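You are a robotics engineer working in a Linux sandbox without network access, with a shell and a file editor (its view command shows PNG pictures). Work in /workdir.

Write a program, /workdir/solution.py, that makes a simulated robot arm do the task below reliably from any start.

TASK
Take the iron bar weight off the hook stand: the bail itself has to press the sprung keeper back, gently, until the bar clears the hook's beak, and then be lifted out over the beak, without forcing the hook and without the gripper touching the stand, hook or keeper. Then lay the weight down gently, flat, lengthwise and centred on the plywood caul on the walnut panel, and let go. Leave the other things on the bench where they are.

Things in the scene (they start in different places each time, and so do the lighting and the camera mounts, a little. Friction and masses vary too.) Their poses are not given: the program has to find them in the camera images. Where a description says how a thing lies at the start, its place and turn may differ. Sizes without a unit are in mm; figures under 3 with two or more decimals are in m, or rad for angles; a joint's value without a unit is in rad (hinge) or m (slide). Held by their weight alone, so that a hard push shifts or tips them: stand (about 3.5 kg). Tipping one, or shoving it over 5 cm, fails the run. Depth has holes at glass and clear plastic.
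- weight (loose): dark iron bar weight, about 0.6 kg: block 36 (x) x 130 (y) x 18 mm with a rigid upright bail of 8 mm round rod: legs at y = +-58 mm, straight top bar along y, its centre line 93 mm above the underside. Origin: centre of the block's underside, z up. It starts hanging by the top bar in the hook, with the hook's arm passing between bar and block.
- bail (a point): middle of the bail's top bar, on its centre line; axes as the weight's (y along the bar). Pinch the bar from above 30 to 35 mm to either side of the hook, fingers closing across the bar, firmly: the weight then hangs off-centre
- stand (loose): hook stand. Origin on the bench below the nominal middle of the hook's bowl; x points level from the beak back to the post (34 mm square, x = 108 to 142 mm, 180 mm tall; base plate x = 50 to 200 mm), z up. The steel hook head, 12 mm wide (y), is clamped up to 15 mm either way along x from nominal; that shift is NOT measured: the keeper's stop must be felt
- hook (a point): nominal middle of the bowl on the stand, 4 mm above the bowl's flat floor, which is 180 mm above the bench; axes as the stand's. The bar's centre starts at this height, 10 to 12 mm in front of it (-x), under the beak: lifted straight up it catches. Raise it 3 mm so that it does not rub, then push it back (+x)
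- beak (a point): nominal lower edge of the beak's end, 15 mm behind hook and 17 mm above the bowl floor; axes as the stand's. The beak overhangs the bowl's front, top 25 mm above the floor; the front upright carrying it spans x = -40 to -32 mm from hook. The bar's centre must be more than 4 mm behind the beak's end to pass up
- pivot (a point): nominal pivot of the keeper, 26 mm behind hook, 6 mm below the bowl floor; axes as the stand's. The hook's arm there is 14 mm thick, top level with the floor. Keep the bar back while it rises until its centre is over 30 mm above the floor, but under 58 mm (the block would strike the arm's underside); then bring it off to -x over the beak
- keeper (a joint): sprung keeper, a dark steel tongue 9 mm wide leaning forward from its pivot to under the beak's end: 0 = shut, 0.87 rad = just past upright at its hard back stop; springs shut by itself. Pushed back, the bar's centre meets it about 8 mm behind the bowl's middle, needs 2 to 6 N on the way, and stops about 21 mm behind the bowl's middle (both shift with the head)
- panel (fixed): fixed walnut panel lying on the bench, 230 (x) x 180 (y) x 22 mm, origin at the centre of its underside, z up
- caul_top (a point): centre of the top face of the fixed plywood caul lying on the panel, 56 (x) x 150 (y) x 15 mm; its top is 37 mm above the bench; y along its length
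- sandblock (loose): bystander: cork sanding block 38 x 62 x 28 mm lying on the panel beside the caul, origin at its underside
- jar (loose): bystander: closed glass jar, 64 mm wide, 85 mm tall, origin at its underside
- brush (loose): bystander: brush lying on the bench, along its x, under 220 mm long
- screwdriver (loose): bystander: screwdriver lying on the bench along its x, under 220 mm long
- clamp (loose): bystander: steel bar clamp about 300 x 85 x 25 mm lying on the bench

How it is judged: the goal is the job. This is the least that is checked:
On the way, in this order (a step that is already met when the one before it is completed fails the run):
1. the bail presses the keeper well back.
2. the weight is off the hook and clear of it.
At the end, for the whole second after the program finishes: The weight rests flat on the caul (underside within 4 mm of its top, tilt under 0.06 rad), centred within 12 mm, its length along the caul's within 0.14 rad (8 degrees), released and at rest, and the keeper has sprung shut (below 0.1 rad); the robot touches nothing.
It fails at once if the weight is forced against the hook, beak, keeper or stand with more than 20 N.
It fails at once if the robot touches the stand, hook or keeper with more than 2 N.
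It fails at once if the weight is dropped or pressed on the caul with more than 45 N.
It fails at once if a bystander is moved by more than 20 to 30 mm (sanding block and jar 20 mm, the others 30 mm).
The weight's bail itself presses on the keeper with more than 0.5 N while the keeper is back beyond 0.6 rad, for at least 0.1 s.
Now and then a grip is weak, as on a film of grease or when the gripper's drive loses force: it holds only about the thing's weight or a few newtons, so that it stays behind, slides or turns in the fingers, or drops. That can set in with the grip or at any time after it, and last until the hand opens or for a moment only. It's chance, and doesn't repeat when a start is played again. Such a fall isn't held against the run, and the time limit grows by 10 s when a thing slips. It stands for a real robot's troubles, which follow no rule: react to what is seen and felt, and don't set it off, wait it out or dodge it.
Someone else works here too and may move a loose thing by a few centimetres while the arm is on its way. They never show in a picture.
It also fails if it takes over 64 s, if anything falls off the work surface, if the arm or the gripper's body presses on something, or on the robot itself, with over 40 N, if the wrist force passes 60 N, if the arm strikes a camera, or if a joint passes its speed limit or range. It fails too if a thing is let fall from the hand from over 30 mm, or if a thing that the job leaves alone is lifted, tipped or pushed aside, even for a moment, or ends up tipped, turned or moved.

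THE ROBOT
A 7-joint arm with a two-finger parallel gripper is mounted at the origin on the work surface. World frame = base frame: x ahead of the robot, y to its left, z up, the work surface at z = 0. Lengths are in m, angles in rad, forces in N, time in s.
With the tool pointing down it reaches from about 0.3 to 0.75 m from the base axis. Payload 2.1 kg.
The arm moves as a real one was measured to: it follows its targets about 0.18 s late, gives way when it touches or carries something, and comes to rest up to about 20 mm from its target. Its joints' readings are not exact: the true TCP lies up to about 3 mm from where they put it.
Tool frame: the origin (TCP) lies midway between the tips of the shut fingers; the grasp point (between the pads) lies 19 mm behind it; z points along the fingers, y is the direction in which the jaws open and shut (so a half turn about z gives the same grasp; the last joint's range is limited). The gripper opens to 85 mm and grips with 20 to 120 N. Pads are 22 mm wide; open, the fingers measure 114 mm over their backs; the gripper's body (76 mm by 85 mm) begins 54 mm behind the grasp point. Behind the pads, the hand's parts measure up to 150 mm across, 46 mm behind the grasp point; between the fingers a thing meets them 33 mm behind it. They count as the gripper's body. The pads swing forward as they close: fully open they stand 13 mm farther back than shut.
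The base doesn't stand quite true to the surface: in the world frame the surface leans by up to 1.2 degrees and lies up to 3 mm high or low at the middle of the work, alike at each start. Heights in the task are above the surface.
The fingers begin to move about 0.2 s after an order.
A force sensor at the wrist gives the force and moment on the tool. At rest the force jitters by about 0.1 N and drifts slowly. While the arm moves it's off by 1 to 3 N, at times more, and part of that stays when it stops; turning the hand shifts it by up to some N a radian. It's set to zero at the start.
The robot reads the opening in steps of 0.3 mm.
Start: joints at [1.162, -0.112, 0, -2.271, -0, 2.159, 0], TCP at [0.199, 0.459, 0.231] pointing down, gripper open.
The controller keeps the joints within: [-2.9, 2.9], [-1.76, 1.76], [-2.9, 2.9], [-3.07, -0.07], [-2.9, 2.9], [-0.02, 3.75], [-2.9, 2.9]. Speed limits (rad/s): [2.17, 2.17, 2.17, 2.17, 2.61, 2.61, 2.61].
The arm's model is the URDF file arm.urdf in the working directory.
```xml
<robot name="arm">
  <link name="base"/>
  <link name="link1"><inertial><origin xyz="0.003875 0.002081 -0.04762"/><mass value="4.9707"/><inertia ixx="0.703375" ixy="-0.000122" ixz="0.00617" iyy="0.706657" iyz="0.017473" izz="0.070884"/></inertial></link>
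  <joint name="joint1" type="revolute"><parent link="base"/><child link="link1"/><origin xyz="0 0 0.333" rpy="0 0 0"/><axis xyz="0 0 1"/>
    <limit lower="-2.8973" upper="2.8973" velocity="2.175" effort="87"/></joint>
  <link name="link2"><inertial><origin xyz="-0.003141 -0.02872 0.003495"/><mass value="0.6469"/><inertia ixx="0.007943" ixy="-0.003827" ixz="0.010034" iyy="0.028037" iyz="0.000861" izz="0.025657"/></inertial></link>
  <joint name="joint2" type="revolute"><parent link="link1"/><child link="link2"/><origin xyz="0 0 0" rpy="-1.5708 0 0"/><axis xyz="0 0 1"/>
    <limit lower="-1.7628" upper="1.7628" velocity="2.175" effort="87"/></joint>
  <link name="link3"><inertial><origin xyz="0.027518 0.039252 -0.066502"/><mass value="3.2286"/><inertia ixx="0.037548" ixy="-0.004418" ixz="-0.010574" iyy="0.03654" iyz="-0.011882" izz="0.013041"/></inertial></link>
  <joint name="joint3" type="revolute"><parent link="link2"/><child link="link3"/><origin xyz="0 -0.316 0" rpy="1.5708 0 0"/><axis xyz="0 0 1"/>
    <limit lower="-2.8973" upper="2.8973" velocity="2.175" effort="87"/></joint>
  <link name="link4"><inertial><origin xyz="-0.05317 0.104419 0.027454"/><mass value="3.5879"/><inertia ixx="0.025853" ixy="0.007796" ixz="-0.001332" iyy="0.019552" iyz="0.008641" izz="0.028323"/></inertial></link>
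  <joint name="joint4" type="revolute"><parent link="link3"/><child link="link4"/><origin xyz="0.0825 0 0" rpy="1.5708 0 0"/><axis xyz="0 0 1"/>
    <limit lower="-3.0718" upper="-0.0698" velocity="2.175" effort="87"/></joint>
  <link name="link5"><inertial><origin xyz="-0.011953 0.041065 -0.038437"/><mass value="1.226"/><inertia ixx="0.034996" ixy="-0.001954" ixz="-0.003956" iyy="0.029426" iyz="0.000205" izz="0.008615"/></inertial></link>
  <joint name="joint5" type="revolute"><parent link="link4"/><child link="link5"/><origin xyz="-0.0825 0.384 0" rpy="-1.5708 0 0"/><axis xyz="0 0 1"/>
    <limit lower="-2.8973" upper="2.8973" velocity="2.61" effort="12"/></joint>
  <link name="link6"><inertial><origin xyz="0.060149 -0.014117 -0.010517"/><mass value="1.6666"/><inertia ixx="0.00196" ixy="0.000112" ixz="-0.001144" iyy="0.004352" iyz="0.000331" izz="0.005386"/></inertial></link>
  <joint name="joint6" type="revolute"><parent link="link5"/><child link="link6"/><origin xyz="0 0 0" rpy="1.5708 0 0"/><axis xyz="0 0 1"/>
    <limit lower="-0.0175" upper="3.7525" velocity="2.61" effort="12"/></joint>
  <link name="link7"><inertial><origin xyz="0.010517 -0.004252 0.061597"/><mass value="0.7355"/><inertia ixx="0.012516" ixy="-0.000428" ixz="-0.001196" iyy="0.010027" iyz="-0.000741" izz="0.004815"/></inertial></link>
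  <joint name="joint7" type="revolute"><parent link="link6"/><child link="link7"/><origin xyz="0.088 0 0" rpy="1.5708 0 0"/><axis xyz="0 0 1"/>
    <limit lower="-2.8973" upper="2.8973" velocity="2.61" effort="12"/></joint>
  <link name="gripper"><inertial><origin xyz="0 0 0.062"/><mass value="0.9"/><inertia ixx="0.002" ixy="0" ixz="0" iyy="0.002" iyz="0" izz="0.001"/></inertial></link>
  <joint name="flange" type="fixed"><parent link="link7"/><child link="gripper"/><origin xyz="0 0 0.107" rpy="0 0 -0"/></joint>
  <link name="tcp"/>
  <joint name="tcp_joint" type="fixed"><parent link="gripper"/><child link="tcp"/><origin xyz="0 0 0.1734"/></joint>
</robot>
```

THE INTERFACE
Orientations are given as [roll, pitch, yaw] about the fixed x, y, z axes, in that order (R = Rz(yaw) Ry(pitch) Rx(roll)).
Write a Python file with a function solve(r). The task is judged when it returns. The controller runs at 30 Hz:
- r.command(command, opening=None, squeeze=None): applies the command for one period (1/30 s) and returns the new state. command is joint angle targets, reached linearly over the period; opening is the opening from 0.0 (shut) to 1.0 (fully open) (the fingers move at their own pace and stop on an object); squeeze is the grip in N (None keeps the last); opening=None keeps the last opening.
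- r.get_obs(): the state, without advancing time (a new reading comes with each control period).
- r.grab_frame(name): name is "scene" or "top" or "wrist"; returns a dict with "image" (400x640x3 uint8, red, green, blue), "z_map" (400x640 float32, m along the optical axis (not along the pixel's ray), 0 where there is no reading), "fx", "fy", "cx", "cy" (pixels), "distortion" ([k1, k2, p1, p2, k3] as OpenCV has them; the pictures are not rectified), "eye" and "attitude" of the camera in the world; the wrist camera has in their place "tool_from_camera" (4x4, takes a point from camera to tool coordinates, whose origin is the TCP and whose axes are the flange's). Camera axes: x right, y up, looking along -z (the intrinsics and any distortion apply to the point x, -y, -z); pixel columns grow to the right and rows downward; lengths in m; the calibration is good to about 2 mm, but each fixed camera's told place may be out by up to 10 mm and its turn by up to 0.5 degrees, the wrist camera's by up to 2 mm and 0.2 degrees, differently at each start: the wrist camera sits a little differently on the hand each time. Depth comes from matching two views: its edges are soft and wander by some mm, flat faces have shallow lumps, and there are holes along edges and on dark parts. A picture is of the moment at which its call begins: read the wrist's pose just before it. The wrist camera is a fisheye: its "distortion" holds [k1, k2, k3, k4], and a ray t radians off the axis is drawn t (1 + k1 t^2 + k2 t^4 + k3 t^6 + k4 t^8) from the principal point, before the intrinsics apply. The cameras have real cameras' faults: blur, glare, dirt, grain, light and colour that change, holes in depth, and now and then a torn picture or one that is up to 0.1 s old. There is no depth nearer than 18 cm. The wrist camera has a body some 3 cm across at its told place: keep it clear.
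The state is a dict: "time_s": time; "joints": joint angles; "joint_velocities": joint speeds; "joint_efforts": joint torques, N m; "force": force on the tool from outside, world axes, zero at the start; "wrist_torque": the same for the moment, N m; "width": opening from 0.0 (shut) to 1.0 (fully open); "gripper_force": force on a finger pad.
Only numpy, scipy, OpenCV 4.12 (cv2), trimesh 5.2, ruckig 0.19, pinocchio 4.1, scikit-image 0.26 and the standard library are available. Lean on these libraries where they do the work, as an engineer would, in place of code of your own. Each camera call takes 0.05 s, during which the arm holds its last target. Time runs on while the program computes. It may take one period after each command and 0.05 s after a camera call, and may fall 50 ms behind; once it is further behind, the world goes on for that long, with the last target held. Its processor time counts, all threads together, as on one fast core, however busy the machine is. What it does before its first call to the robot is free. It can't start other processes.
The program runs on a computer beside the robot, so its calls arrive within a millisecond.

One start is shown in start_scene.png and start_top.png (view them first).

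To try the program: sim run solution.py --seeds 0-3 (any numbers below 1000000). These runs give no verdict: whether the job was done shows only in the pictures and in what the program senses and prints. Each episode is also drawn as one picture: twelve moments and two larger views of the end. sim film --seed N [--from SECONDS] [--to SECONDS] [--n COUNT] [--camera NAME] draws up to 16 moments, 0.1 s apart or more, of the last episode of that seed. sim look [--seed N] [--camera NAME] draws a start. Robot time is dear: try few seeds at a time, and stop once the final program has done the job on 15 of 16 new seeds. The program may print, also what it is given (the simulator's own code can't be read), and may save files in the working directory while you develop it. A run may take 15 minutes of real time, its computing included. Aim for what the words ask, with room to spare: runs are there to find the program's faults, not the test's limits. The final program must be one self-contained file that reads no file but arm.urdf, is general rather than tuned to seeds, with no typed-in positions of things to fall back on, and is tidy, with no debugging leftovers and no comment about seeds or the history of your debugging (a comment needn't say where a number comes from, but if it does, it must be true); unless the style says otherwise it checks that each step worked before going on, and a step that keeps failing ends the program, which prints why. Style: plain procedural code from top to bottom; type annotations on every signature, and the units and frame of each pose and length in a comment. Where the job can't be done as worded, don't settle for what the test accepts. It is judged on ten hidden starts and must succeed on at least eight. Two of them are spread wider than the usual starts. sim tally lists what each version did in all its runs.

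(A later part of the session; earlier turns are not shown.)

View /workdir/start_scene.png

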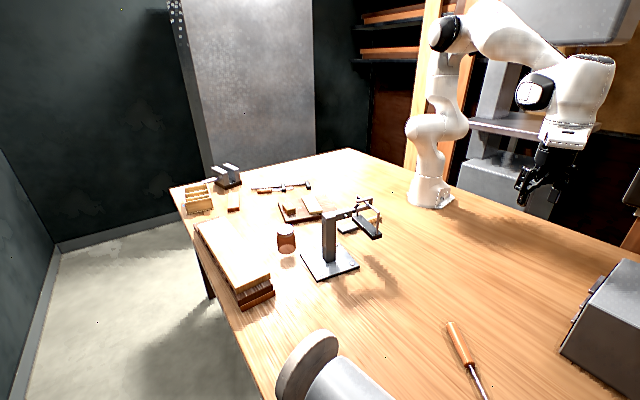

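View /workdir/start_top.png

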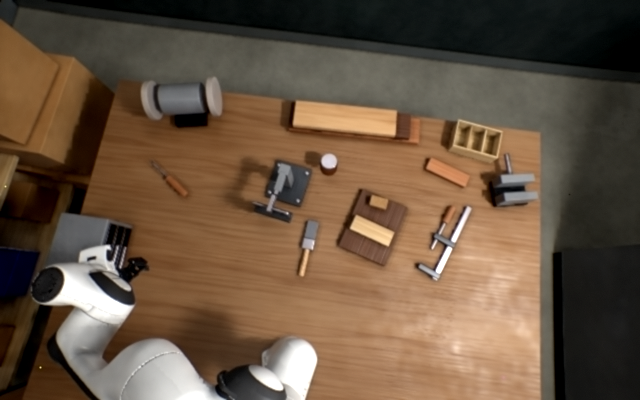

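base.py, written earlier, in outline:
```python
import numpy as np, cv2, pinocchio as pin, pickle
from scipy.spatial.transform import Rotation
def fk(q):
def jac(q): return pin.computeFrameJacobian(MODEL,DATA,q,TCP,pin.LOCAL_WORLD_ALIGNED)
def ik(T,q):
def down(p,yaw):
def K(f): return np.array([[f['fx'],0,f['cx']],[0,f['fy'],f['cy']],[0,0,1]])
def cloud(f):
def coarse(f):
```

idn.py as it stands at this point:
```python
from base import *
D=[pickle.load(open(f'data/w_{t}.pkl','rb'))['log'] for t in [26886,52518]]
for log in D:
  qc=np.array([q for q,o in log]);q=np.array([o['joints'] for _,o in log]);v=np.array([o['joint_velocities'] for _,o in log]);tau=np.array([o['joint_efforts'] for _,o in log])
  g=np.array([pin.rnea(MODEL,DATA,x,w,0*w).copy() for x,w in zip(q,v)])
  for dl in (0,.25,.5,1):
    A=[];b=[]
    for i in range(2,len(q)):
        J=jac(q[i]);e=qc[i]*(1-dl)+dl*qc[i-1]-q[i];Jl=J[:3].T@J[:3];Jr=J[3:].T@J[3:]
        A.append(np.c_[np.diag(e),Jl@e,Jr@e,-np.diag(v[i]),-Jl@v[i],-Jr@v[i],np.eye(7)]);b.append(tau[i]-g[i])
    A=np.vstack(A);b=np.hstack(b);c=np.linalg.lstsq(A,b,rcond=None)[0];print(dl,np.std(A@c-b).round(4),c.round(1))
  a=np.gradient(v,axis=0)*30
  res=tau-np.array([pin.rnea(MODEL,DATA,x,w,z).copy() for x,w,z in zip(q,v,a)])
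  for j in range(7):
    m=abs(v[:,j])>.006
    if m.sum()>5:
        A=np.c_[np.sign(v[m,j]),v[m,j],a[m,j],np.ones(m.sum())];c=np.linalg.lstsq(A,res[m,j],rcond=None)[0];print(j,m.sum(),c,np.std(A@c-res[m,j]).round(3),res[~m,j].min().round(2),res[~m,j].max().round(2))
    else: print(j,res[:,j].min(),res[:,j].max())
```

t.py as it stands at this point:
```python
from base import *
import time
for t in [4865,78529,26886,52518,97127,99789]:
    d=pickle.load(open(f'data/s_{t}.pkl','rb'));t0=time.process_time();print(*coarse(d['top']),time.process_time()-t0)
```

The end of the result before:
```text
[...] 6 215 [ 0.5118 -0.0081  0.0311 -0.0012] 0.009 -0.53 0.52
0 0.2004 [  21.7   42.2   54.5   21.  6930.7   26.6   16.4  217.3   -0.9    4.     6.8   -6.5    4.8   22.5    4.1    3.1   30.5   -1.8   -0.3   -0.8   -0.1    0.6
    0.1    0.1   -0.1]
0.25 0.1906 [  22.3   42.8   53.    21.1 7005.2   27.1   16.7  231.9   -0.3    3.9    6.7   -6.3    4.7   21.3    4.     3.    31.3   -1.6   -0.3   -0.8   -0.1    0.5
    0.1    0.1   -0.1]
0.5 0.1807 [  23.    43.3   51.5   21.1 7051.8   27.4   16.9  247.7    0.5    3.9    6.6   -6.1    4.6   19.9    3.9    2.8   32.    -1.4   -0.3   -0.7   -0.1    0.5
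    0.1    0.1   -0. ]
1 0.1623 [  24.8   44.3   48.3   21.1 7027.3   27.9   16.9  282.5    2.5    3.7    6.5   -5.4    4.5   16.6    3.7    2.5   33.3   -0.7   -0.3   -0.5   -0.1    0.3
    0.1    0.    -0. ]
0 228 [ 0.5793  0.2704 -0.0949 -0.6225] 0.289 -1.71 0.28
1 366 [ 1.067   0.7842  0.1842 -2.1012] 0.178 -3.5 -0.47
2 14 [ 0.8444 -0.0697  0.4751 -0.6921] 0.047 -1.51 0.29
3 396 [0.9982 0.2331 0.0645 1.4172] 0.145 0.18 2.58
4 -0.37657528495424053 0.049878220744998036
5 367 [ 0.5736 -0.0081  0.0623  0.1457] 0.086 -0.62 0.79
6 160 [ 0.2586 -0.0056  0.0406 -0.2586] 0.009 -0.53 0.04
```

```bash
cd /workdir; sed -i 's/for dl in (0,.25,.5,1)/for dl in (0,.3,.6,1,1.5)/; s/e=qc\[i\]\*(1-dl)+dl\*qc\[i-1\]/e=qc[i-1]*(1-dl)+dl*qc[i-2]/; s/np.eye(7)\])/np.eye(7),J[2],g[i]])/' idn.py; python3 idn.py | grep -v '^[0-6] [0-9]* \['
```

```text
0 0.1629 [   37.4    51.4    60.1    20.4 13080.7    31.1    17.5   284.8     3.1     5.5     7.2     2.7     4.6    27.      3.9     2.3    33.2     0.8    -0.1
     3.1    -0.1    -3.      0.2    -0.8     0.     14.1    -0.1]
0.3 0.1548 [   39.5    51.5    57.6    20.6 12422.4    31.     17.    304.8     4.5     5.3     7.      0.4     4.6    27.1     3.7     2.     33.1     1.     -0.
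     3.     -0.1    -2.9     0.3    -0.7     0.     13.5    -0.1]
0.6 0.1493 [   41.8    51.5    54.9    20.8 11613.5    30.7    16.3   325.9     6.      5.2     6.9    -2.4     4.6    27.1     3.3     1.8    32.7     1.3    -0.
     2.8    -0.1    -2.7     0.3    -0.7     0.     12.5    -0.1]
1 0.1484 [   44.7    51.3    51.     21.2 10269.4    30.2    15.2   354.9     8.1     4.9     6.6    -7.3     4.6    26.6     2.9     1.4    31.6     1.6     0.
     2.3    -0.1    -2.3     0.3    -0.6     0.     10.5    -0.1]
1.5 0.1623 [  47.8   50.8   46.4   21.9 8121.2   29.1   13.6  390.3   10.7    4.3    6.2  -15.5    4.6   25.3    2.3    1.    29.3    1.9    0.1    1.4   -0.    -1.4
    0.3   -0.4    0.     6.5   -0.1]
4 -0.32179261610281723 0.36108870713078545
0 0.1574 [  24.1   47.4   50.8   19.3 6902.    28.9   16.6  285.9    2.9    3.6    7.1   -5.3    4.3   17.6    3.9    2.5   33.5   -0.7   -0.3    2.1   -0.1   -2.2
    0.2   -0.6   -0.    10.2   -0.1]
0.3 0.151 [  25.    47.8   49.4   19.5 6849.5   29.    16.5  304.3    3.8    3.5    6.9   -4.7    4.2   15.8    3.6    2.3   33.4   -0.4   -0.3    1.9   -0.1   -1.9
    0.2   -0.5   -0.     8.6   -0.1]
0.6 0.1471 [  26.    48.    48.1   19.8 6738.8   28.9   16.3  323.6    4.9    3.4    6.7   -4.     4.1   13.7    3.4    2.1   33.1   -0.1   -0.2    1.5   -0.1   -1.6
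    0.2   -0.5    0.     6.9   -0.1]
1 0.1474 [  27.4   48.2   46.5   20.2 6472.8   28.5   15.6  350.1    6.7    3.1    6.4   -2.7    4.    10.6    3.     1.7   32.3    0.4   -0.2    1.    -0.1   -1.
    0.1   -0.3    0.     4.1   -0. ]
1.5 0.1599 [  29.1   48.1   45.5   20.9 5884.4   27.7   14.3  382.5    9.1    2.8    6.    -0.8    3.9    6.2    2.5    1.3   30.3    0.9   -0.2    0.2   -0.1   -0.2
    0.1   -0.1    0.    -0.1    0. ]
4 -0.37657528495424053 0.049878220744998036
```

```bash
cd /workdir; cat > plant.py <<'E'
from base import *
KQ=np.array([40,30,50,25,35,25,10.]);KD=np.array([4,6,5,5,3,2,1.]);KX=np.array([400,400,400,15,15,15.]);KXD=np.array([37,37,37,2,2,2.])
FR=np.array([.75,1.15,.9,1.05,.6,.56,.51]);OFF=np.array([-.4,-2,-.3,1.35,0,.1,0])
class Plant:
    def __init__(s,q,delay=1.,ext=None,fr=1):
        s.q=q.copy();s.v=np.zeros(7);s.n=8;s.buf=[q.copy()]*int(delay*s.n);s.last=q.copy();s.t=0;s.ext=ext;s.F=np.zeros(3);s.fr=fr
    def get_obs(s): return dict(time_s=s.t,joints=s.q.copy(),joint_velocities=s.v+np.random.randn(7)*.001,force=s.F+np.random.randn(3)*.15,wrist_torque=np.zeros(3),width=1.,gripper_force=0.)
    def command(s,qc,opening=None,squeeze=None):
        h=1/30/s.n;M=pin.crba(MODEL,DATA,s.q).copy();M=np.triu(M)+np.triu(M,1).T+.08*np.eye(7)
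        for i in range(s.n):
            s.buf.append(s.last+(qc-s.last)*(i+1)/s.n);u=s.buf.pop(0);J=jac(s.q)
            K=np.diag(KQ)+J.T@(KX[:,None]*J);D=np.diag(KD)+J.T@(KXD[:,None]*J)
            if s.ext: s.F=s.ext(fk(s.q)[:3,3])
            t=K@(u-s.q)+J[:3].T@s.F-OFF*.45
            A=M+h*D;b=M@s.v+h*t;v=s.v.copy()
            for it in range(15):
                for j in range(7):
                    x=b[j]-A[j]@v+A[j,j]*v[j];v[j]=np.sign(x)*max(0,abs(x)-h*FR[j]*s.fr*(1.2 if s.v[j]==0 else 1))/A[j,j]
            s.v=v;s.q=s.q+h*v
        s.last=qc.copy();s.t+=1/30;return s.get_obs()
if __name__=='__main__':
    log=pickle.load(open('data/w_52518.pkl','rb'))['log']
    for dl in(0,.5,1,1.5,2):
        p=Plant(log[0][0],dl);E=np.array([p.command(q)['joints']-o['joints'] for q,o in log]);print(dl,np.sqrt((E**2).mean(0))*1e3)
E
python3 plant.py
```

```text
0 [14.6243  6.8872  3.0227  7.424   7.0071  9.3147 16.5988]
0.5 [11.6252  6.1338  3.0227  5.8824  7.004   7.8489 12.7514]
1 [8.6587 5.7366 3.0227 4.4528 7.001  6.5023 8.913 ]
1.5 [5.7791 5.7711 3.0227 3.2905 6.998  5.3733 5.1102]
2 [3.2324 6.231  3.0227 2.7607 6.995  4.6301 1.63  ]
```

```bash
cd /workdir; cat > tune.py <<'E'
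from plant import *
import itertools,multiprocessing as mp
def run(a,show=False):
    kp,ki,ff,lam,lead,fr=a
    np.random.seed(0)
    T=down([.5,.15,.2],1.2);q=ik(T,np.array([.3,0,0,-2.2,0,2.2,0]))
    load=[0]
    p=Plant(q,2.2,lambda x:np.array([-np.clip((x[0]-.515)*3000,0,3)-np.clip((x[0]-.515)*200,0,3),0,-np.clip((x[2]-.1605)*8000,0,6)])*load[0],fr);o=p.get_obs()
    I=np.zeros(7);hist=[q.copy()]*3;qm=q.copy();E=[];vs=np.zeros(7)
    segs=[([0,0,0],1.5),([0,0,-.04],1.2),([0,0,0],1),([0,0,.004],.6),([0,0,0],.6),([.03,0,0],2.5),([0,0,0],.3),([0,0,.035],2),([-.1,0,0],1.5),([0,0,0],1.),([0,-.4,0],2),([0,0,0],1.)]
    for k,(d,du) in enumerate(segs):
        p0=T[:3,3].copy();n=int(du*30);load[0]=k>2;e_=[]
        for i in range(1,n+1):
            s=i/n;T[:3,3]=p0+np.array(d)*(3*s*s-2*s**3);qn=ik(T,q);v=(qn-q)*30;q=qn
            hist.append(q);qm=qm+(hist[-3]-qm)*lead;e=qm-o['joints'];I+=ki*e/30
            J=jac(q);K=np.diag(KQ)+J.T@(KX[:,None]*J)
            o=p.command(q+kp*e+I+np.linalg.solve(K,ff*FR*np.tanh((v+lam*e)/.005)))
            A=fk(o['joints']);B=fk(qm);e_.append(np.r_[(A-B)[:3,3],np.linalg.norm(pin.log3(A[:3,:3].T@B[:3,:3]))]*1e3)
        e_=np.array(e_);E.append((np.linalg.norm(e_[:,:3],axis=1).max(),np.linalg.norm(e_[-1,:3]),e_[:,3].max()))
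    E=np.array(E);return E
if __name__=='__main__':
    G=list(itertools.product([.3,.8,1.3],[2.5,5],[0,.7],[2,6],[.28],[1,.75]));G=[g for g in G if g[2] or g[3]==2]
    for g,E in zip(G,mp.Pool(4).map(run,G)): print(g,E[1:,0].round(1),E[[2,4,9,11],1].round(1),E[1:9,2].max().round(0))
E
OMP_NUM_THREADS=1 python3 tune.py
```

```text
(0.3, 2.5, 0, 2, 0.28, 1) [ 3.6  2.3  3.7  3.2  5.5  1.5  4.5  9.7  5.3 18.1 13.5] [1.7 3.2 3.8 3.9] 25.0
(0.3, 2.5, 0, 2, 0.28, 0.75) [ 2.6  2.5  2.6  3.2  4.5  1.4  3.6  9.4  5.3 16.2 12.4] [1.9 3.  3.6 1.8] 18.0
(0.3, 2.5, 0.7, 2, 0.28, 1) [ 2.8  2.9  2.5  3.1  3.4  1.6  2.   8.5  5.5 14.4 12.4] [0.6 3.  0.9 1.3] 10.0
(0.3, 2.5, 0.7, 2, 0.28, 0.75) [ 3.1  3.1  2.6  3.2  3.3  1.5  1.3  7.9  5.5 13.1 11.4] [0.7 3.  0.6 0.5] 7.0
(0.3, 2.5, 0.7, 6, 0.28, 1) [ 2.8  2.8  2.5  3.1  3.4  1.5  2.4  8.4  4.9 14.3 12.5] [1.2 3.  2.4 2.3] 9.0
(0.3, 2.5, 0.7, 6, 0.28, 0.75) [ 3.   2.9  2.6  3.2  3.3  1.3  1.3  7.7  5.  13.1 11.4] [0.3 3.  0.7 0.4] 7.0
(0.3, 5, 0, 2, 0.28, 1) [ 5.2  0.5  3.   3.7  4.9  1.4  3.9  8.8  2.7 15.8 13. ] [0.3 3.1 1.3 2.2] 20.0
(0.3, 5, 0, 2, 0.28, 0.75) [ 4.4  1.   3.   3.1  4.3  1.9  2.9  8.7  2.7 14.5 10.3] [0.3 3.  0.8 1.7] 20.0
(0.3, 5, 0.7, 2, 0.28, 1) [ 2.8  2.1  2.4  3.   3.6  1.   1.4  7.4  3.6 14.2  8.3] [0.6 2.1 0.7 1.2] 11.0
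(0.3, 5, 0.7, 2, 0.28, 0.75) [ 2.9  2.8  2.7  3.1  3.   0.7  1.3  7.   3.8 13.5  8.3] [0.2 2.1 0.7 0.9] 7.0
(0.3, 5, 0.7, 6, 0.28, 1) [ 2.8  2.1  2.5  3.   3.   0.5  2.9  8.1  2.2 14.   7.6] [0.4 2.4 0.4 1.1] 13.0
(0.3, 5, 0.7, 6, 0.28, 0.75) [ 2.9  2.6  2.7  3.   3.   0.5  1.9  7.3  3.  13.5  7.7] [0.1 1.9 0.2 1.1] 7.0
(0.8, 2.5, 0, 2, 0.28, 1) [ 3.   2.4  3.   3.2  4.2  1.5  3.9  7.3  3.2 14.5  8.1] [1.8 3.1 2.4 2.1] 20.0
(0.8, 2.5, 0, 2, 0.28, 0.75) [ 2.1  2.5  2.5  3.1  3.4  1.5  3.   7.1  3.3 13.6  7.9] [1.8 3.  2.5 2.1] 16.0
(0.8, 2.5, 0.7, 2, 0.28, 1) [ 2.5  2.5  2.4  3.   3.1  1.6  2.   6.6  3.6 12.2  8.1] [0.8 2.9 1.9 2.1] 10.0
(0.8, 2.5, 0.7, 2, 0.28, 0.75) [ 2.6  2.5  2.4  3.   2.9  1.4  1.3  5.9  3.7 11.2  8.4] [0.7 3.  0.7 1.1] 7.0
(0.8, 2.5, 0.7, 6, 0.28, 1) [ 2.5  2.5  2.5  3.   3.1  1.4  2.1  6.5  3.2 12.3  7.8] [1.  2.9 1.3 1.6] 9.0
(0.8, 2.5, 0.7, 6, 0.28, 0.75) [ 2.6  2.4  2.4  3.   2.9  1.3  1.3  5.9  3.2 11.4  8.2] [0.2 2.9 0.4 1. ] 7.0
(0.8, 5, 0, 2, 0.28, 1) [ 4.3  3.2  2.7  3.   4.1  0.5  3.5  5.9  3.8 16.9  7.4] [1.3 1.2 2.4 0.8] 18.0
(0.8, 5, 0, 2, 0.28, 0.75) [ 3.6  2.9  2.5  2.9  3.4  0.9  2.4  5.6  3.8 15.5  7.3] [0.5 1.9 1.  1.1] 15.0
(0.8, 5, 0.7, 2, 0.28, 1) [ 2.4  2.5  2.5  3.   2.9  0.9  1.7  4.4  4.5 14.9  6.9] [0.3 1.5 0.8 0.5] 11.0
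(0.8, 5, 0.7, 2, 0.28, 0.75) [ 2.7  2.2  2.5  2.9  2.6  0.6  1.7  4.4  4.  13.9  7.5] [0.2 1.3 0.6 0.4] 8.0
(0.8, 5, 0.7, 6, 0.28, 1) [ 2.4  2.4  2.5  3.   2.8  0.5  2.3  4.7  4.3 15.4  6.3] [0.2 1.2 0.4 0.8] 9.0
(0.8, 5, 0.7, 6, 0.28, 0.75) [ 2.7  2.   2.6  2.9  2.6  0.4  1.9  4.5  3.8 14.8  6.5] [0.2 1.5 0.3 0.3] 7.0
(1.3, 2.5, 0, 2, 0.28, 1) [ 3.   3.5  2.4  3.1  3.3  1.8  3.3  6.4  2.5 17.8 14.5] [1.6 3.  1.7 2.9] 17.0
(1.3, 2.5, 0, 2, 0.28, 0.75) [ 3.   3.1  2.5  3.   3.1  1.7  2.6  5.8  2.4 16.2 12.1] [1.1 3.  1.6 2.8] 15.0
(1.3, 2.5, 0.7, 2, 0.28, 1) [ 2.6  2.3  2.4  3.   3.1  1.5  1.7  5.8  2.2 15.9 11.1] [0.9 2.9 0.6 3.4] 9.0
(1.3, 2.5, 0.7, 2, 0.28, 0.75) [ 2.5  1.9  2.4  2.9  2.7  1.6  1.5  4.4  2.6 14.   9. ] [0.7 2.8 0.4 6.2] 8.0
(1.3, 2.5, 0.7, 6, 0.28, 1) [ 2.6  2.2  2.5  3.   3.   1.3  2.   5.9  2.4 14.8 10.9] [0.6 2.9 0.8 5.4] 10.0
(1.3, 2.5, 0.7, 6, 0.28, 0.75) [ 2.5  1.8  2.4  2.9  2.8  1.4  1.2  4.6  2.5 13.3  8.7] [0.6 2.8 0.8 6.2] 8.0
(1.3, 5, 0, 2, 0.28, 1) [ 4.3  5.6  2.7  3.   4.   1.4  3.8  5.6  6.8 24.  12.9] [0.3 1.4 1.4 3.3] 20.0
(1.3, 5, 0, 2, 0.28, 0.75) [ 4.1  4.5  2.5  2.8  3.1  1.1  2.   5.4  5.4 19.8  9.7] [0.1 0.9 0.6 1.5] 15.0
(1.3, 5, 0.7, 2, 0.28, 1) [ 3.   2.6  2.5  2.9  3.4  0.9  2.3  5.1  4.9 21.4 17.5] [0.4 0.7 0.3 1. ] 8.0
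(1.3, 5, 0.7, 2, 0.28, 0.75) [ 2.7  1.4  2.3  2.8  2.4  1.1  2.2  4.7  4.5 17.6 22.3] [0.2 0.5 1.4 6.8] 9.0
(1.3, 5, 0.7, 6, 0.28, 1) [ 3.   2.5  2.6  2.9  3.2  0.9  1.7  4.8  3.9 21.2 21.6] [0.2 1.4 0.7 2.8] 9.0
(1.3, 5, 0.7, 6, 0.28, 0.75) [ 2.7  1.3  2.5  2.8  2.2  0.7  1.8  4.2  4.5 17.1 26.3] [ 0.1  0.7  0.4 24.4] 8.0
```

```bash
cd /workdir; cat > p1.py <<'E'
"""Take the bar weight off the hook stand and lay it on the caul.

Lengths are in m, angles in rad, forces in N, moments in N m and times in s.
A pose is a 4x4 matrix (m), in the world frame unless its comment names another.
  tool frame:   origin at the TCP, z along the fingers, y along the jaws' travel
  bench frame:  the world frame tipped and raised so that the bench is z = 0
  hook frame:   origin on the bowl's floor at its actual middle, x to the post, z up
  weight frame: origin at the middle of the top bar, y along it, z from block to bar
  caul frame:   origin at the centre of the top face, y along its length, z up
"""
from types import SimpleNamespace
from typing import Any, Callable, Optional

import cv2
import numpy as np
import pinocchio as pin
from scipy.optimize import least_squares
from scipy.spatial.transform import Rotation

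# ---- The robot ----
DT = 1 / 30
MODEL = pin.buildModelFromUrdf("arm.urdf")
DATA = MODEL.createData()
TCP = MODEL.getFrameId("tcp")
JOINT_STIFFNESS = np.diag([40.0, 30, 50, 25, 35, 25, 10])         # N m/rad, approximate
TOOL_STIFFNESS = np.diag([400.0, 400, 400, 15, 15, 15])           # N/m and N m/rad, approximate
JOINT_FRICTION = np.array([0.55, 0.85, 0.65, 0.8, 0.45, 0.42, 0.38])  # N m, the share fed forward
MAX_OPENING = 0.085      # m between the pads
PAD_DEPTH = 0.019        # m from the TCP back to the grasp point, tool z
FIRM_GRIP = 110.0        # N

# ---- The things ----
ROD_RADIUS = 0.004       # m
LEG_Y = 0.058            # m, weight frame
BAR_HEIGHT = 0.093       # m from the underside to the bar's centre line, weight z
BLOCK_HALF = np.array([0.018, 0.065, 0.009])   # m, weight axes
NOMINAL_LOAD = 5.9       # N
FLOOR_HEIGHT = 0.180     # m, the bowl's floor, bench z
BEAK_TOP = 0.025         # m, hook z
BEAK_FRONT, BEAK_END = -0.040, 0.015           # m, hook x
KEEPER_STOP = 0.021      # m, hook x of the bar's centre with the keeper at its stop
CAUL_HEIGHT = 0.037      # m, bench z
CAUL_SIZE = np.array([0.056, 0.150])           # m, caul x and y
GRIP_OFFSET = 0.032      # m along the bar from the hook to the grasp point

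# A template is a list of patches (x0, x1, y0, y1, z0, z1), in m: over that rectangle of the
# thing's own frame, the highest surface lies between z0 and z1 above the bench.
STAND_FAR = [(-0.02, 0.14, -0.007, 0.007, 0.16, 0.23), (-0.026, 0.006, -0.062, 0.062, 0.09, 0.23),
             (0.04, 0.14, 0.035, 0.07, -1.0, 0.05), (0.04, 0.14, -0.07, -0.035, -1.0, 0.05)]
STAND_NEAR = [(-0.04, 0.015, -0.006, 0.006, 0.198, 0.22), (0.035, 0.11, -0.006, 0.006, 0.172, 0.195)]
CAUL = [(-0.028, 0.028, -0.075, 0.075, 0.030, 0.046),
        (0.033, 0.058, -0.075, 0.075, 0.013, 0.030), (-0.058, -0.033, -0.075, 0.075, 0.013, 0.030)]

UP = np.array([0.0, 0.0, 1.0])
Arm = SimpleNamespace    # the robot's handle and the tracking loop's state, made by start_arm


# ---- Geometry ----

def make_pose(x: float = 0, y: float = 0, z: float = 0,
              roll: float = 0, pitch: float = 0, yaw: float = 0) -> np.ndarray:
    """Pose from a position (m) and fixed-axis angles (rad), in the caller's frame."""
    pose = np.eye(4)
    pose[:3, :3] = pin.rpy.rpyToMatrix(float(roll), float(pitch), float(yaw))
    pose[:3, 3] = x, y, z
    return pose


def to_local(pose: np.ndarray, points: np.ndarray) -> np.ndarray:
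    """Points (m, world) in the frame of pose."""
    return (points - pose[:3, 3]) @ pose[:3, :3]


def to_world(pose: np.ndarray, points: np.ndarray) -> np.ndarray:
    """Points (m, frame of pose) in the world frame."""
    return points @ pose[:3, :3].T + pose[:3, 3]


def tool_pose(joints: np.ndarray) -> np.ndarray:
    """Pose of the tool (m, world) at these joint angles."""
    pin.framesForwardKinematics(MODEL, DATA, joints)
    return DATA.oMf[TCP].homogeneous.copy()


def jacobian(joints: np.ndarray) -> np.ndarray:
    """Jacobian at the TCP, world axes."""
    return pin.computeFrameJacobian(MODEL, DATA, joints, TCP, pin.LOCAL_WORLD_ALIGNED)


def pose_error(goal: np.ndarray, pose: np.ndarray) -> np.ndarray:
    """Shift (m) and rotation vector (rad) from pose to goal, world axes."""
    return np.r_[goal[:3, 3] - pose[:3, 3], pin.log3(goal[:3, :3] @ pose[:3, :3].T)]


def displaced(pose: np.ndarray, change: np.ndarray) -> np.ndarray:
    """Pose (m, world) after a shift (m) and a turn about its origin (rad), world axes."""
    result = pose.copy()
    result[:3, 3] += change[:3]
    result[:3, :3] = pin.exp3(change[3:]) @ pose[:3, :3]
    return result


def inverse_kinematics(goal: np.ndarray, joints: np.ndarray) -> np.ndarray:
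    """Nearby joint angles that put the tool at goal (m, world); joint 3 stays put."""
    for _ in range(20):
        error = pose_error(goal, tool_pose(joints))
        if np.linalg.norm(error) < 1e-6:
            break
        jac = jacobian(joints)
        jac[:, 2] = 0
        joints = joints + jac.T @ np.linalg.solve(jac @ jac.T + 1e-4 * np.eye(6), error)
    return joints


def hand_over(frame: np.ndarray, side: int, along: float, height: float) -> np.ndarray:
    """Tool pose (m, world) pointing down frame's z, its jaws along frame's x.

    The TCP is at y = side * along, z = height (m, in frame); the camera is towards -side * y.
    """
    return frame @ make_pose(0, side * along, height, np.pi, 0, side * np.pi / 2)


def wrist_turn(tool: np.ndarray) -> float:
    """Angle of the last joint for a tool pose (m, world) that points down."""
    turn = np.arctan2(tool[1, 3], tool[0, 3]) - np.arctan2(tool[1, 0], tool[0, 0])
    return (turn + np.pi) % (2 * np.pi) - np.pi


# ---- Motion ----

def start_arm(r: Any) -> Arm:
    obs = r.get_obs()
    joints = np.array(obs["joints"])
    return Arm(r=r, obs=obs, rays={}, opening=1.0, squeeze=FIRM_GRIP,
               target=tool_pose(joints),    # wanted tool pose (m, world)
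               wanted=[joints] * 5,         # the latest wanted joint angles, oldest first
               expected=joints,             # where an arm with lag but no friction would be
               trim=np.zeros(7),            # integral of the tracking error
               load=0.0,                    # weight carried, fed forward
               wrench=np.zeros(6),          # smoothed force and moment, world axes
               tare=np.zeros(6))


def step(arm: Arm, target: np.ndarray) -> None:
    """Track a tool pose (m, world) for one period, making up for friction and sag."""
    wanted = inverse_kinematics(target, arm.wanted[-1])
    speed = (wanted - arm.wanted[-1]) / DT
    margin = np.minimum(wanted - MODEL.lowerPositionLimit, MODEL.upperPositionLimit - wanted)
    if margin.min() < 0.03 or np.any(np.abs(speed) > 0.9 * MODEL.velocityLimit):
        raise RuntimeError("the path leaves the arm's reach")
    arm.target = target
    arm.wanted = arm.wanted[1:] + [wanted]
    arm.expected = arm.expected + (arm.wanted[0] - arm.expected) / 3
    error = arm.expected - arm.obs["joints"]
    arm.trim = np.clip(arm.trim + 4.0 * DT * np.clip(error, -0.015, 0.015), -0.08, 0.08)
    jac = jacobian(wanted)
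    torque = JOINT_FRICTION * np.tanh((speed + 4.0 * error) / 0.005) + jac[2] * arm.load
    lead = np.linalg.solve(JOINT_STIFFNESS + jac.T @ TOOL_STIFFNESS @ jac, torque)
    arm.obs = arm.r.command(wanted + 0.6 * error + arm.trim + lead, arm.opening, arm.squeeze)
    arm.wrench = arm.wrench + 0.5 * (np.r_[arm.obs["force"], arm.obs["wrist_torque"]] - arm.wrench)


def hand(arm: Arm) -> np.ndarray:
    """Measured tool pose (m, world)."""
    return tool_pose(arm.obs["joints"])


def felt(arm: Arm) -> np.ndarray:
    """Force on the tool since the last tare, world axes."""
    return (arm.wrench - arm.tare)[:3]


def hold(arm: Arm, duration: float) -> np.ndarray:
    """Stay at the target; return the mean force and moment, world axes."""
    readings = []
    for _ in range(round(duration / DT)):
        step(arm, arm.target)
        readings.append(arm.wrench)
    return np.mean(readings, axis=0)


def settle(arm: Arm, tolerance: float) -> None:
    """Wait, for up to 1.5 s, until the TCP rests within tolerance (m) of its target."""
    for _ in range(45):
        step(arm, arm.target)
        error = pose_error(arm.target, hand(arm))
        if (np.linalg.norm(error[:3]) < tolerance and np.linalg.norm(error[3:]) < 10 * tolerance
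                and np.abs(arm.obs["joint_velocities"]).max() < 0.012):
            return


def move(arm: Arm, goal: np.ndarray, speed: float,
         stop: Optional[Callable[[Arm], bool]] = None) -> bool:
    """Go straight to a tool pose (m, world) at about speed (m/s); False if stop cut it short."""
    start = arm.target
    change = pose_error(goal, start)
    twist = wrist_turn(goal) - wrist_turn(start)
    extra_turn = 0.0
    if abs(wrist_turn(displaced(start, change / 2)) - wrist_turn(start) - twist / 2) > np.pi / 2:
        extra_turn = -2 * np.pi * np.sign(twist)    # the short way round passes the last joint's limit
    duration = 0.3 + max(np.linalg.norm(change[:3]) / speed, abs(twist) / 1.1)
    count = round(duration / DT)
    for time_share in np.arange(1, count + 1) / count:
        share = time_share ** 2 * (3 - 2 * time_share)
        step(arm, displaced(start, share * change) @ make_pose(yaw=-share * extra_turn))
        if stop is not None and stop(arm):
            return False
    return True


# ---- Vision ----

def grab_points(arm: Arm, camera: str) -> np.ndarray:
    """A camera's depth readings as points (m, world)."""
    tool = tool_pose(arm.r.get_obs()["joints"])
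    frame = arm.r.grab_frame(camera)
    depth = frame["z_map"]
    if camera not in arm.rays:
        pixels = np.indices(depth.shape, float)[::-1].reshape(2, -1).T.reshape(-1, 1, 2).copy()
        matrix = np.array([[frame["fx"], 0, frame["cx"]], [0, frame["fy"], frame["cy"]], [0, 0, 1]])
        lens = cv2.fisheye if camera == "wrist" else cv2
        flat = lens.undistortPoints(pixels, matrix, np.asarray(frame["distortion"], float))[:, 0]
        arm.rays[camera] = np.c_[flat[:, 0], -flat[:, 1], -np.ones(len(flat))].reshape(*depth.shape, 3)
    valid = depth > 0
    if camera == "wrist":
        eye = tool @ frame["tool_from_camera"]    # camera pose (m, world)
        spread = cv2.dilate(depth, None) - cv2.erode(np.where(valid, depth, np.float32(9)), None)
        valid &= spread < 0.012                   # drops readings smeared across an edge
    else:
        eye = make_pose(*frame["eye"], *frame["attitude"])
    return to_world(eye, arm.rays[camera][valid] * depth[valid, None])


def fit_bench(points: np.ndarray) -> np.ndarray:
    """Pose of the bench frame (m, world) from points (m, world)."""
    low = points[::7][np.abs(points[::7, 2]) < 0.04]
    if len(low) < 200:
        raise RuntimeError("the camera does not see the bench")
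    design = np.c_[low[:, :2], np.ones(len(low))]
    plane = np.array([0, 0, np.percentile(low[:, 2], 25)])
    for tolerance in (0.010, 0.008, 0.006, 0.005, 0.005):    # m
        near = np.abs(design @ plane - low[:, 2]) < tolerance
        plane = np.linalg.lstsq(design[near], low[near, 2], rcond=None)[0]
    return make_pose(z=plane[2], roll=plane[1], pitch=-plane[0])


def match_template(points: np.ndarray, around: np.ndarray, template: list, reach: float,
                   cell: float, yaws: np.ndarray) -> tuple[np.ndarray, float]:
    """Best pose (m, world) of a template among points (m, world), and its score from 0 to 1.

    It is sought within reach (m) of a pose on the bench, around, on a grid of cell (m).
    """
    half = round(reach / cell)
    size = 2 * half + 1
    local = to_local(around, points)
    local = local[(np.abs(local[:, 0]) < half * cell) & (np.abs(local[:, 1]) < half * cell)]
    column, row = (np.round(local[:, :2] / cell).astype(int) + half).T
    heights = np.full(size * size, -0.5, np.float32)    # m above the bench; unseen counts as low
    np.maximum.at(heights, row * size + column, local[:, 2].astype(np.float32))
    best_pose, best_score = around, 0.0
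    for yaw in yaws:
        turned = cv2.warpAffine(heights.reshape(size, size),
                                cv2.getRotationMatrix2D((half, half), np.degrees(yaw), 1),
                                (size, size), flags=cv2.INTER_NEAREST, borderValue=-2)
        score = np.zeros((size, size), np.float32)
        for x0, x1, y0, y1, z0, z1 in template:
            window = tuple(2 * int(span / cell / 2) + 1 for span in (x1 - x0, y1 - y0))
            share = cv2.blur(cv2.inRange(turned, z0, z1), window)
            score += np.roll(share, (-round((y0 + y1) / 2 / cell), -round((x0 + x1) / 2 / cell)), (0, 1))
        _, peak, _, (u, v) = cv2.minMaxLoc(score / (255 * len(template)))
        if peak > best_score:
            best_score = peak
            best_pose = around @ make_pose(yaw=yaw) @ make_pose((u - half) * cell, (v - half) * cell)
    return best_pose, best_score


def inside(pose: np.ndarray, points: np.ndarray, low: tuple, high: tuple) -> np.ndarray:
    """Those of points (m, world) within a box, box and result in the frame of pose (m)."""
    local = to_local(pose, points)
    for axis in (2, 1, 0):
        local = local[(local[:, axis] > low[axis]) & (local[:, axis] < high[axis])]
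    return local


def extent(local: np.ndarray) -> tuple[np.ndarray, np.ndarray]:
    """Middle and size in x and y of evenly spread points (m, any frame), strays ignored."""
    low, high = np.percentile(local[:, :2], [1, 99], axis=0)
    return (low + high) / 2, (high - low) / 0.98


def survey(arm: Arm) -> tuple[np.ndarray, np.ndarray]:
    """Rough poses (m, world) of the stand and the caul, at bench level, from the top camera."""
    for _ in range(3):
        points = grab_points(arm, "top")
        points = points[(points[:, 0] > 0.1) & (np.hypot(points[:, 0], points[:, 1]) < 0.95)]
        middle = fit_bench(points) @ make_pose(x=0.45)
        stand, stand_score = match_template(points, middle, STAND_FAR, 0.75, 0.005, np.arange(-2, 2, 0.1))
        caul, caul_score = match_template(points, middle, CAUL, 0.75, 0.005, np.arange(-1.6, 1.6, 0.1))
        print('DBG survey', stand[:3,3], stand_score, caul[:3,3], caul_score)
        if stand_score > 0.75 and caul_score > 0.6:
            return stand, caul
    raise RuntimeError("the top camera does not show both the stand and the caul")


def fit_caul(points: np.ndarray, guess: np.ndarray) -> Optional[np.ndarray]:
    """Pose of the caul (m, world) from wrist points (m, world) near a guessed pose."""
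    caul, score = match_template(points, on_bench(points, guess), CAUL, 0.16, 0.003, np.arange(-0.3, 0.31, 0.05))
    caul = caul @ make_pose(z=CAUL_HEIGHT)
    for _ in range(2):
        top = inside(caul, points, (-0.036, -0.085, -0.005), (0.036, 0.085, 0.005))
        if score < 0.6 or len(top) < 1000:
            return None
        angle = np.radians((cv2.minAreaRect(np.float32(1000 * top[:, :2]))[2] + 45) % 90 - 45)
        middle, size = extent(to_local(make_pose(yaw=angle), top))
        caul = caul @ make_pose(yaw=angle) @ make_pose(*middle, np.median(top[:, 2]))
    print('DBG caul', caul[:3,3], score, size)
    return caul if np.abs(size - CAUL_SIZE).max() < 0.006 else None


def on_bench(points: np.ndarray, pose: np.ndarray) -> np.ndarray:
    """Level pose (m, world) right below pose, on the bench seen in points (m, world)."""
    bench = fit_bench(points)
    x, y, _ = to_local(bench, pose[:3, 3])
    return bench @ make_pose(x, y, yaw=np.arctan2(-pose[0, 1], pose[1, 1]))


def fit_hook(points: np.ndarray, guess: np.ndarray) -> Optional[np.ndarray]:
    """Pose of the hook frame (m, world) from wrist points (m, world) near a guessed pose."""
    high = points[points[:, 2] > FLOOR_HEIGHT - 0.03]
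    hook, score = match_template(high, on_bench(points, guess), STAND_NEAR, 0.2, 0.002, np.arange(-0.6, 0.61, 0.04))
    hook = hook @ make_pose(z=FLOOR_HEIGHT)
    for _ in range(2):
        beak = inside(hook, high, (-0.05, -0.01, BEAK_TOP - 0.003), (0.025, 0.01, BEAK_TOP + 0.003))
        sleeve = inside(hook, high, (0.07, -0.025, 0.0015), (0.11, 0.025, 0.009))
        if score < 0.6 or len(beak) < 300 or len(sleeve) < 100:
            return None
        middle, size = extent(beak)
        heading = extent(sleeve)[0] - middle
        hook = (hook @ make_pose(*middle, np.median(beak[:, 2]), yaw=np.arctan2(heading[1], heading[0]))
                @ make_pose(-(BEAK_FRONT + BEAK_END) / 2, 0, -BEAK_TOP))
    print('DBG hook', hook[:3,3], np.arctan2(hook[1,0],hook[0,0]).round(4), round(score,2), size, extent(sleeve)[1], np.median(sleeve[:,2]))
    return hook if abs(size[0] - (BEAK_END - BEAK_FRONT)) < 0.005 else None


def weight_distance(local: np.ndarray) -> np.ndarray:
    """Signed distance (m) of points (m, weight frame) from the weight's surface."""
    x, y, z = local[:, 0], np.abs(local[:, 1]), local[:, 2]
    bar = x ** 2 + np.maximum(y - LEG_Y, 0) ** 2 + z ** 2
    leg = x ** 2 + (y - LEG_Y) ** 2 + (z - np.clip(z, 2 * BLOCK_HALF[2] - BAR_HEIGHT, 0)) ** 2
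    out = np.abs(local - (BLOCK_HALF[2] - BAR_HEIGHT) * UP) - BLOCK_HALF
    block = np.linalg.norm(np.maximum(out, 0), axis=1) + np.minimum(out.max(axis=1), 0)
    return np.minimum(np.sqrt(np.minimum(bar, leg)) - ROD_RADIUS, block)


def weight_misfit(change: np.ndarray, weight: np.ndarray, points: np.ndarray) -> np.ndarray:
    """Distances (m) of points (m, world) from the displaced weight, and a weak pull to its pose."""
    return np.r_[weight_distance(to_local(displaced(weight, change), points)), 0.1 * change[:3], 0.01 * change[3:]]


def fit_weight(points: np.ndarray, guess: np.ndarray) -> tuple[np.ndarray, int]:
    """Weight pose (m, world) fitted to points (m, world) from a guess, and how many lie on it."""
    weight = guess
    points = to_world(guess, inside(guess, points, (-0.04, -0.09, -0.11), (0.04, 0.09, 0.025)))
    for gate in (0.012, 0.004):    # m
        near = points[np.abs(weight_distance(to_local(weight, points))) < gate]
        if len(near) < 50:
            return guess, 0
        fit = least_squares(weight_misfit, np.zeros(6), args=(weight, near[::1 + len(near) // 1000]),
                            loss="soft_l1", f_scale=0.001, x_scale=[1, 1, 1, 15, 15, 15], max_nfev=12)
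        weight = displaced(weight, fit.x)
    return weight, int(np.sum(np.abs(weight_distance(to_local(weight, points))) < 0.002))


def fit_hanging_weight(points: np.ndarray, hook: np.ndarray) -> Optional[np.ndarray]:
    """Pose (m, world) of the weight on the hook (pose: m, world), from wrist points (m, world)."""
    local = inside(hook, points, (-0.07, -0.12, -0.11), (0.06, 0.12, 0.07))
    local = local[np.abs(local[:, 1]) > 0.013]
    bar = local[local[:, 2] > -0.03]
    if len(bar) < 200:
        return None
    line = cv2.fitLine(np.float32(1000 * bar[::3]), cv2.DIST_HUBER, 0, 0.01, 0.01).ravel()
    axis = line[:3] * np.sign(line[1])
    guess = make_pose(*line[3:] / 1000, roll=np.arcsin(axis[2]), yaw=np.arctan2(-axis[0], axis[1]))
    middle, size = extent(inside(guess, bar, (-0.007, -0.13, -0.007), (0.007, 0.13, 0.007)))
    weight, count = fit_weight(to_world(hook, local), hook @ guess @ make_pose(0, middle[1], -0.003))
    L=np.linalg.inv(hook)@weight;print('DBG bar', size, count, L[:3,3], pin.rpy.matrixToRpy(L[:3,:3]), (guess @ make_pose(0, middle[1], -0.003))[:3,3])
    return weight if count > 300 and size[1] > 0.1 else None

E
cat > p2.py <<'E'
def solve(r):
    arm=start_arm(r)
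    stand,caul=survey(arm)
    side=min((1,-1),key=lambda s:max(abs(wrist_turn(hand_over(f,s,0,0))) for f in (stand,caul)))
    move(arm,make_pose(z=.05)@arm.target,.2)
    move(arm,hand_over(caul,side,.02,.27),.35);settle(arm,.003)
    caul=fit_caul(grab_points(arm,'wrist'),caul)
    hook=stand@make_pose(z=FLOOR_HEIGHT)
    arm.opening=.5
    for h in(.09,.075):
        move(arm,hand_over(hook@make_pose(-.011),side,GRIP_OFFSET,h),.35);settle(arm,.002)
        P=grab_points(arm,'wrist');hook=fit_hook(P,hook);w=fit_hanging_weight(P,hook)
    y=to_local(w,hook[:3,3])[1]
    lev=make_pose(*to_world(w,np.array([0,y+side*GRIP_OFFSET,0])),yaw=np.arctan2(-w[0,1],w[1,1]))
    print('descend');move(arm,hand_over(lev,side,0,-PAD_DEPTH),.08);settle(arm,.0007)
    arm.tare=hold(arm,.2);grab_points(arm,'wrist')
    print('close');arm.opening=0;hold(arm,1.2);grab_points(arm,'wrist')
    inhand=np.linalg.inv(hand(arm))@w
    b=to_local(hand(arm),to_world(w,np.array([0,y,0])));b[1]=0
    def show(arm):
        print((to_local(hook,to_world(hand(arm),b))*1e3).round(1),(to_local(hook,to_world(arm.target,b))*1e3).round(1),(felt(arm)@hook[:3,:3]).round(1),((arm.wrench-arm.tare)[3:]@hook[:3,:3]).round(2),round(arm.obs['width']*85,1),round(arm.obs['gripper_force']))
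    for i in range(15):
        arm.load+=NOMINAL_LOAD/15;step(arm,make_pose(z=.004/15)@arm.target);show(arm)
    for i in range(15): hold(arm,DT);show(arm)
    print('push')
    for i in range(250):
        x=to_local(hook,to_world(hand(arm),b))[0]
        step(arm,displaced(arm.target,np.r_[hook[:3,0]*(.015 if x<.01 else .005)*DT,0,0,0]));show(arm)
        if -felt(arm)@hook[:3,0]>9.5:break
    print('rise')
    d=(to_local(hook,to_world(hand(arm),b))-to_local(hook,to_world(arm.target,b)))[0]
    step(arm,displaced(arm.target,np.r_[hook[:3,0]*(d-.0005),0,0,0]))
    for i in range(70):
        f=-felt(arm)@hook[:3,0]
        step(arm,displaced(arm.target,np.r_[hook[:3,2]*.016*DT-hook[:3,0]*max(0,f-7)*.002*DT,0,0,0]));show(arm)
        if np.linalg.norm(felt(arm))>17:return
    grab_points(arm,'wrist')
    move(arm,displaced(arm.target,np.r_[hook[:3,0]*-.11,0,0,0]),.1);settle(arm,.002);show(arm);grab_points(arm,'wrist')
    g=hand_over(caul,side,-inhand[0,3],BAR_HEIGHT-PAD_DEPTH)
    move(arm,make_pose(z=.095)@g,.25);show(arm)
    move(arm,make_pose(z=.012)@g,.1);settle(arm,.001);grab_points(arm,'wrist');show(arm)
    arm.tare=hold(arm,.2)
    for i in range(90):
        step(arm,make_pose(z=-.01*DT)@arm.target);print((pose_error(hand(arm),g)*1e3).round(1),felt(arm).round(1))
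        if felt(arm)[2]>6:break
    arm.load=0;arm.target=hand(arm);arm.opening=.5
    for i in range(24):hold(arm,DT);print((pose_error(hand(arm),g)*1e3).round(1),felt(arm).round(1),arm.obs['width'])
    move(arm,make_pose(z=.1)@g,.1);settle(arm,.002)
    P=grab_points(arm,'wrist');P=P[to_local(caul,P)[:,2]>.005]
    w,n=fit_weight(P,caul@make_pose(z=BAR_HEIGHT));L=np.linalg.inv(caul)@w;print(n,L[:3,3],pin.rpy.matrixToRpy(L[:3,:3]))
E
cat > harness.py <<'E'

import pickle as _pk, builtins as _b
np.set_printoptions(precision=4,suppress=True,linewidth=170)
_solve=solve
class _Proxy:
    def __init__(s,r): s.r=r;s.log=[];s.fr=[];s.t=0;s.tag=None;s.hook=None
    def get_obs(s): return s.r.get_obs()
    def command(s,q,opening=None,squeeze=None):
        if s.hook: opening,squeeze=s.hook(s,opening,squeeze)
        o=s.r.command(q,opening,squeeze);s.t=o['time_s'];s.log.append((q.copy(),o));return o
    def grab_frame(s,n):
        q=s.r.get_obs()['joints'];f=s.r.grab_frame(n);g=dict(f);g.update(q=q,name=n,t=s.t);s.fr.append(g)
        if s.tag is None and n=='top': s.tag=int(abs(f['eye'][0])*1e7)%100000;print('tag',s.tag)
        return f
def solve(r):
    global print
    p=_Proxy(r);p.hook=globals().get('_inject');p.said=[]
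    def print(*a): p.said.append((p.t,str(a[0])));_b.print('%.2f'%p.t,*a)
    try: _solve(p)
    finally: print('end');_pk.dump(dict(log=p.log,fr=p.fr,said=p.said),open(f'data/r_{p.tag}.pkl','wb'))
E
cat > t.py <<'E'
import time,pickle
exec(open('p1.py').read());np.set_printoptions(precision=4,suppress=True,linewidth=170)
class R:
    def get_obs(s): return dict(joints=s.f.get('q',np.zeros(7)))
    def grab_frame(s,n): return s.f
r=R();arm=Arm(r=r,rays={})
for t in [4865,78529,26886,52518,97127,99789]:
    r.f=pickle.load(open(f'data/s_{t}.pkl','rb'))['top'];t0=time.process_time();st,ca=survey(arm);print(time.process_time()-t0)
    if t in(26886,52518):
        for i,r.f in enumerate(pickle.load(open(f'data/w_{t}.pkl','rb'))['fr']):
            t0=time.process_time();P=grab_points(arm,'wrist')
            if i<2: fit_caul(P,ca)
            else: h=fit_hook(P,st);fit_hanging_weight(P,h)
            print(time.process_time()-t0)
E
OMP_NUM_THREADS=1 python3 t.py
```

```text
DBG survey [0.4484 0.2662 0.0011] 0.9225490093231201 [ 0.4779 -0.1279 -0.0005] 0.9372549057006836
0.5444881110000002
DBG survey [ 0.555  -0.1452 -0.0073] 0.9284313917160034 [ 0.5665  0.2094 -0.0035] 0.9058823585510254
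0.17083934099999998
DBG survey [0.4783 0.1657 0.0036] 0.9303921461105347 [ 0.57   -0.2131  0.0032] 0.9032679796218872
0.17212680000000002
DBG caul [ 0.5606 -0.2219  0.0347] 0.9908496737480164 [0.0549 0.1479]
0.2656940699999999
DBG caul [ 0.5608 -0.2211  0.0346] 0.9973856210708618 [0.0548 0.1473]
0.07833226900000012
DBG hook [0.4779 0.1573 0.1779] -0.7354 0.94 [0.0531 0.0117] [0.0385 0.0191] 0.0018287936055359502
DBG bar [0.0073 0.1194] 3110 [-0.0163 -0.0029  0.0038] [0.0139 0.0085 0.0086] [-0.0154 -0.0021  0.0042]
0.1287564859999999
DBG hook [0.4779 0.1574 0.1779] -0.7315 0.95 [0.0534 0.0117] [0.0381 0.0199] 0.0018377094371983765
DBG bar [0.007  0.1201] 3078 [-0.0163 -0.0014  0.0039] [0.0125 0.0054 0.006 ] [-0.0154 -0.0024  0.0042]
0.09712756799999989
DBG hook [0.477  0.1575 0.1778] -0.7358 0.97 [0.0537 0.0124] [0.0389 0.0202] 0.0018478186497451286
DBG bar [0.0077 0.121 ] 2735 [-0.0159 -0.0013  0.004 ] [0.0142 0.005  0.0095] [-0.0151 -0.0033  0.0043]
0.11566468799999985
DBG survey [ 0.585  -0.27    0.0061] 0.9078431129455566 [0.4026 0.2698 0.0029] 0.943790853023529
0.21320681399999986
DBG caul [0.4049 0.2769 0.0355] 0.9895424842834473 [0.0555 0.1468]
0.09766528000000019
DBG caul [0.4037 0.2775 0.0355] 0.9921568632125854 [0.0552 0.1477]
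0.07975552499999994
DBG hook [ 0.579  -0.2698  0.1787] 0.0521 0.98 [0.0531 0.0117] [0.0395 0.0192] 0.0018188219864083833
DBG bar [0.0072 0.119 ] 2705 [-0.0002  0.0014  0.0039] [0.001  0.0033 0.0061] [ 0.0004 -0.0004  0.0044]
0.11784433000000005
DBG hook [ 0.5791 -0.2698  0.1787] 0.0547 0.97 [0.0531 0.0118] [0.0401 0.0198] 0.0017859257621748907
DBG bar [0.0071 0.1191] 2694 [-0.0003  0.0013  0.0039] [-0.0009  0.003   0.0035] [ 0.0004 -0.0003  0.0045]
0.137574898
DBG hook [ 0.5779 -0.2703  0.1782] 0.0496 0.97 [0.0542 0.0123] [0.0398 0.0194] 0.0018024870424948815
DBG bar [0.0074 0.1222] 2931 [0.0001 0.0006 0.0039] [0.0003 0.0046 0.0124] [ 0.0007 -0.001   0.0042]
0.1426176990000001
DBG survey [ 0.3512  0.683  -0.0107] 0.886274516582489 [ 0.4872 -0.2801 -0.0124] 0.9398692846298218
0.21241310600000007
DBG survey [ 0.5783 -0.3056 -0.0083] 0.9166666865348816 [ 0.5163  0.3668 -0.0068] 0.9071895480155945
0.18144532399999935
```

```bash
cd /workdir; python3 - <<'E'
s=open('p1.py').read()
s=s.replace("(0.07, -0.025, 0.0015), (0.11, 0.025, 0.009)","(0.06, -0.022, -0.003), (0.13, 0.022, 0.003)").replace('sleeve','shank')
s=s.replace("(0.04, 0.14, 0.035, 0.07, -1.0, 0.05), (0.04, 0.14, -0.07, -0.035, -1.0, 0.05)]","(0.03, 0.14, 0.03, 0.09, -1.0, 0.05), (0.03, 0.14, -0.09, -0.03, -1.0, 0.05),\n             (-0.11, -0.065, -0.07, 0.07, -1.0, 0.05)]")
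s=s.replace("score = np.zeros((size, size), np.float32)","score = np.ones((size, size), np.float32)").replace("score += np.roll","score *= np.roll")
s=s.replace("cv2.minMaxLoc(score / (255 * len(template)))\n","cv2.minMaxLoc(score)\n        peak = peak ** (1 / len(template)) / 255\n")
open('p1.py','w').write(s)
E
OMP_NUM_THREADS=1 python3 t.py | grep -E 'surv|hook'; cat p1.py p2.py harness.py > dev.py; sim run dev.py --seeds 2 > out.txt; cat out.txt
```

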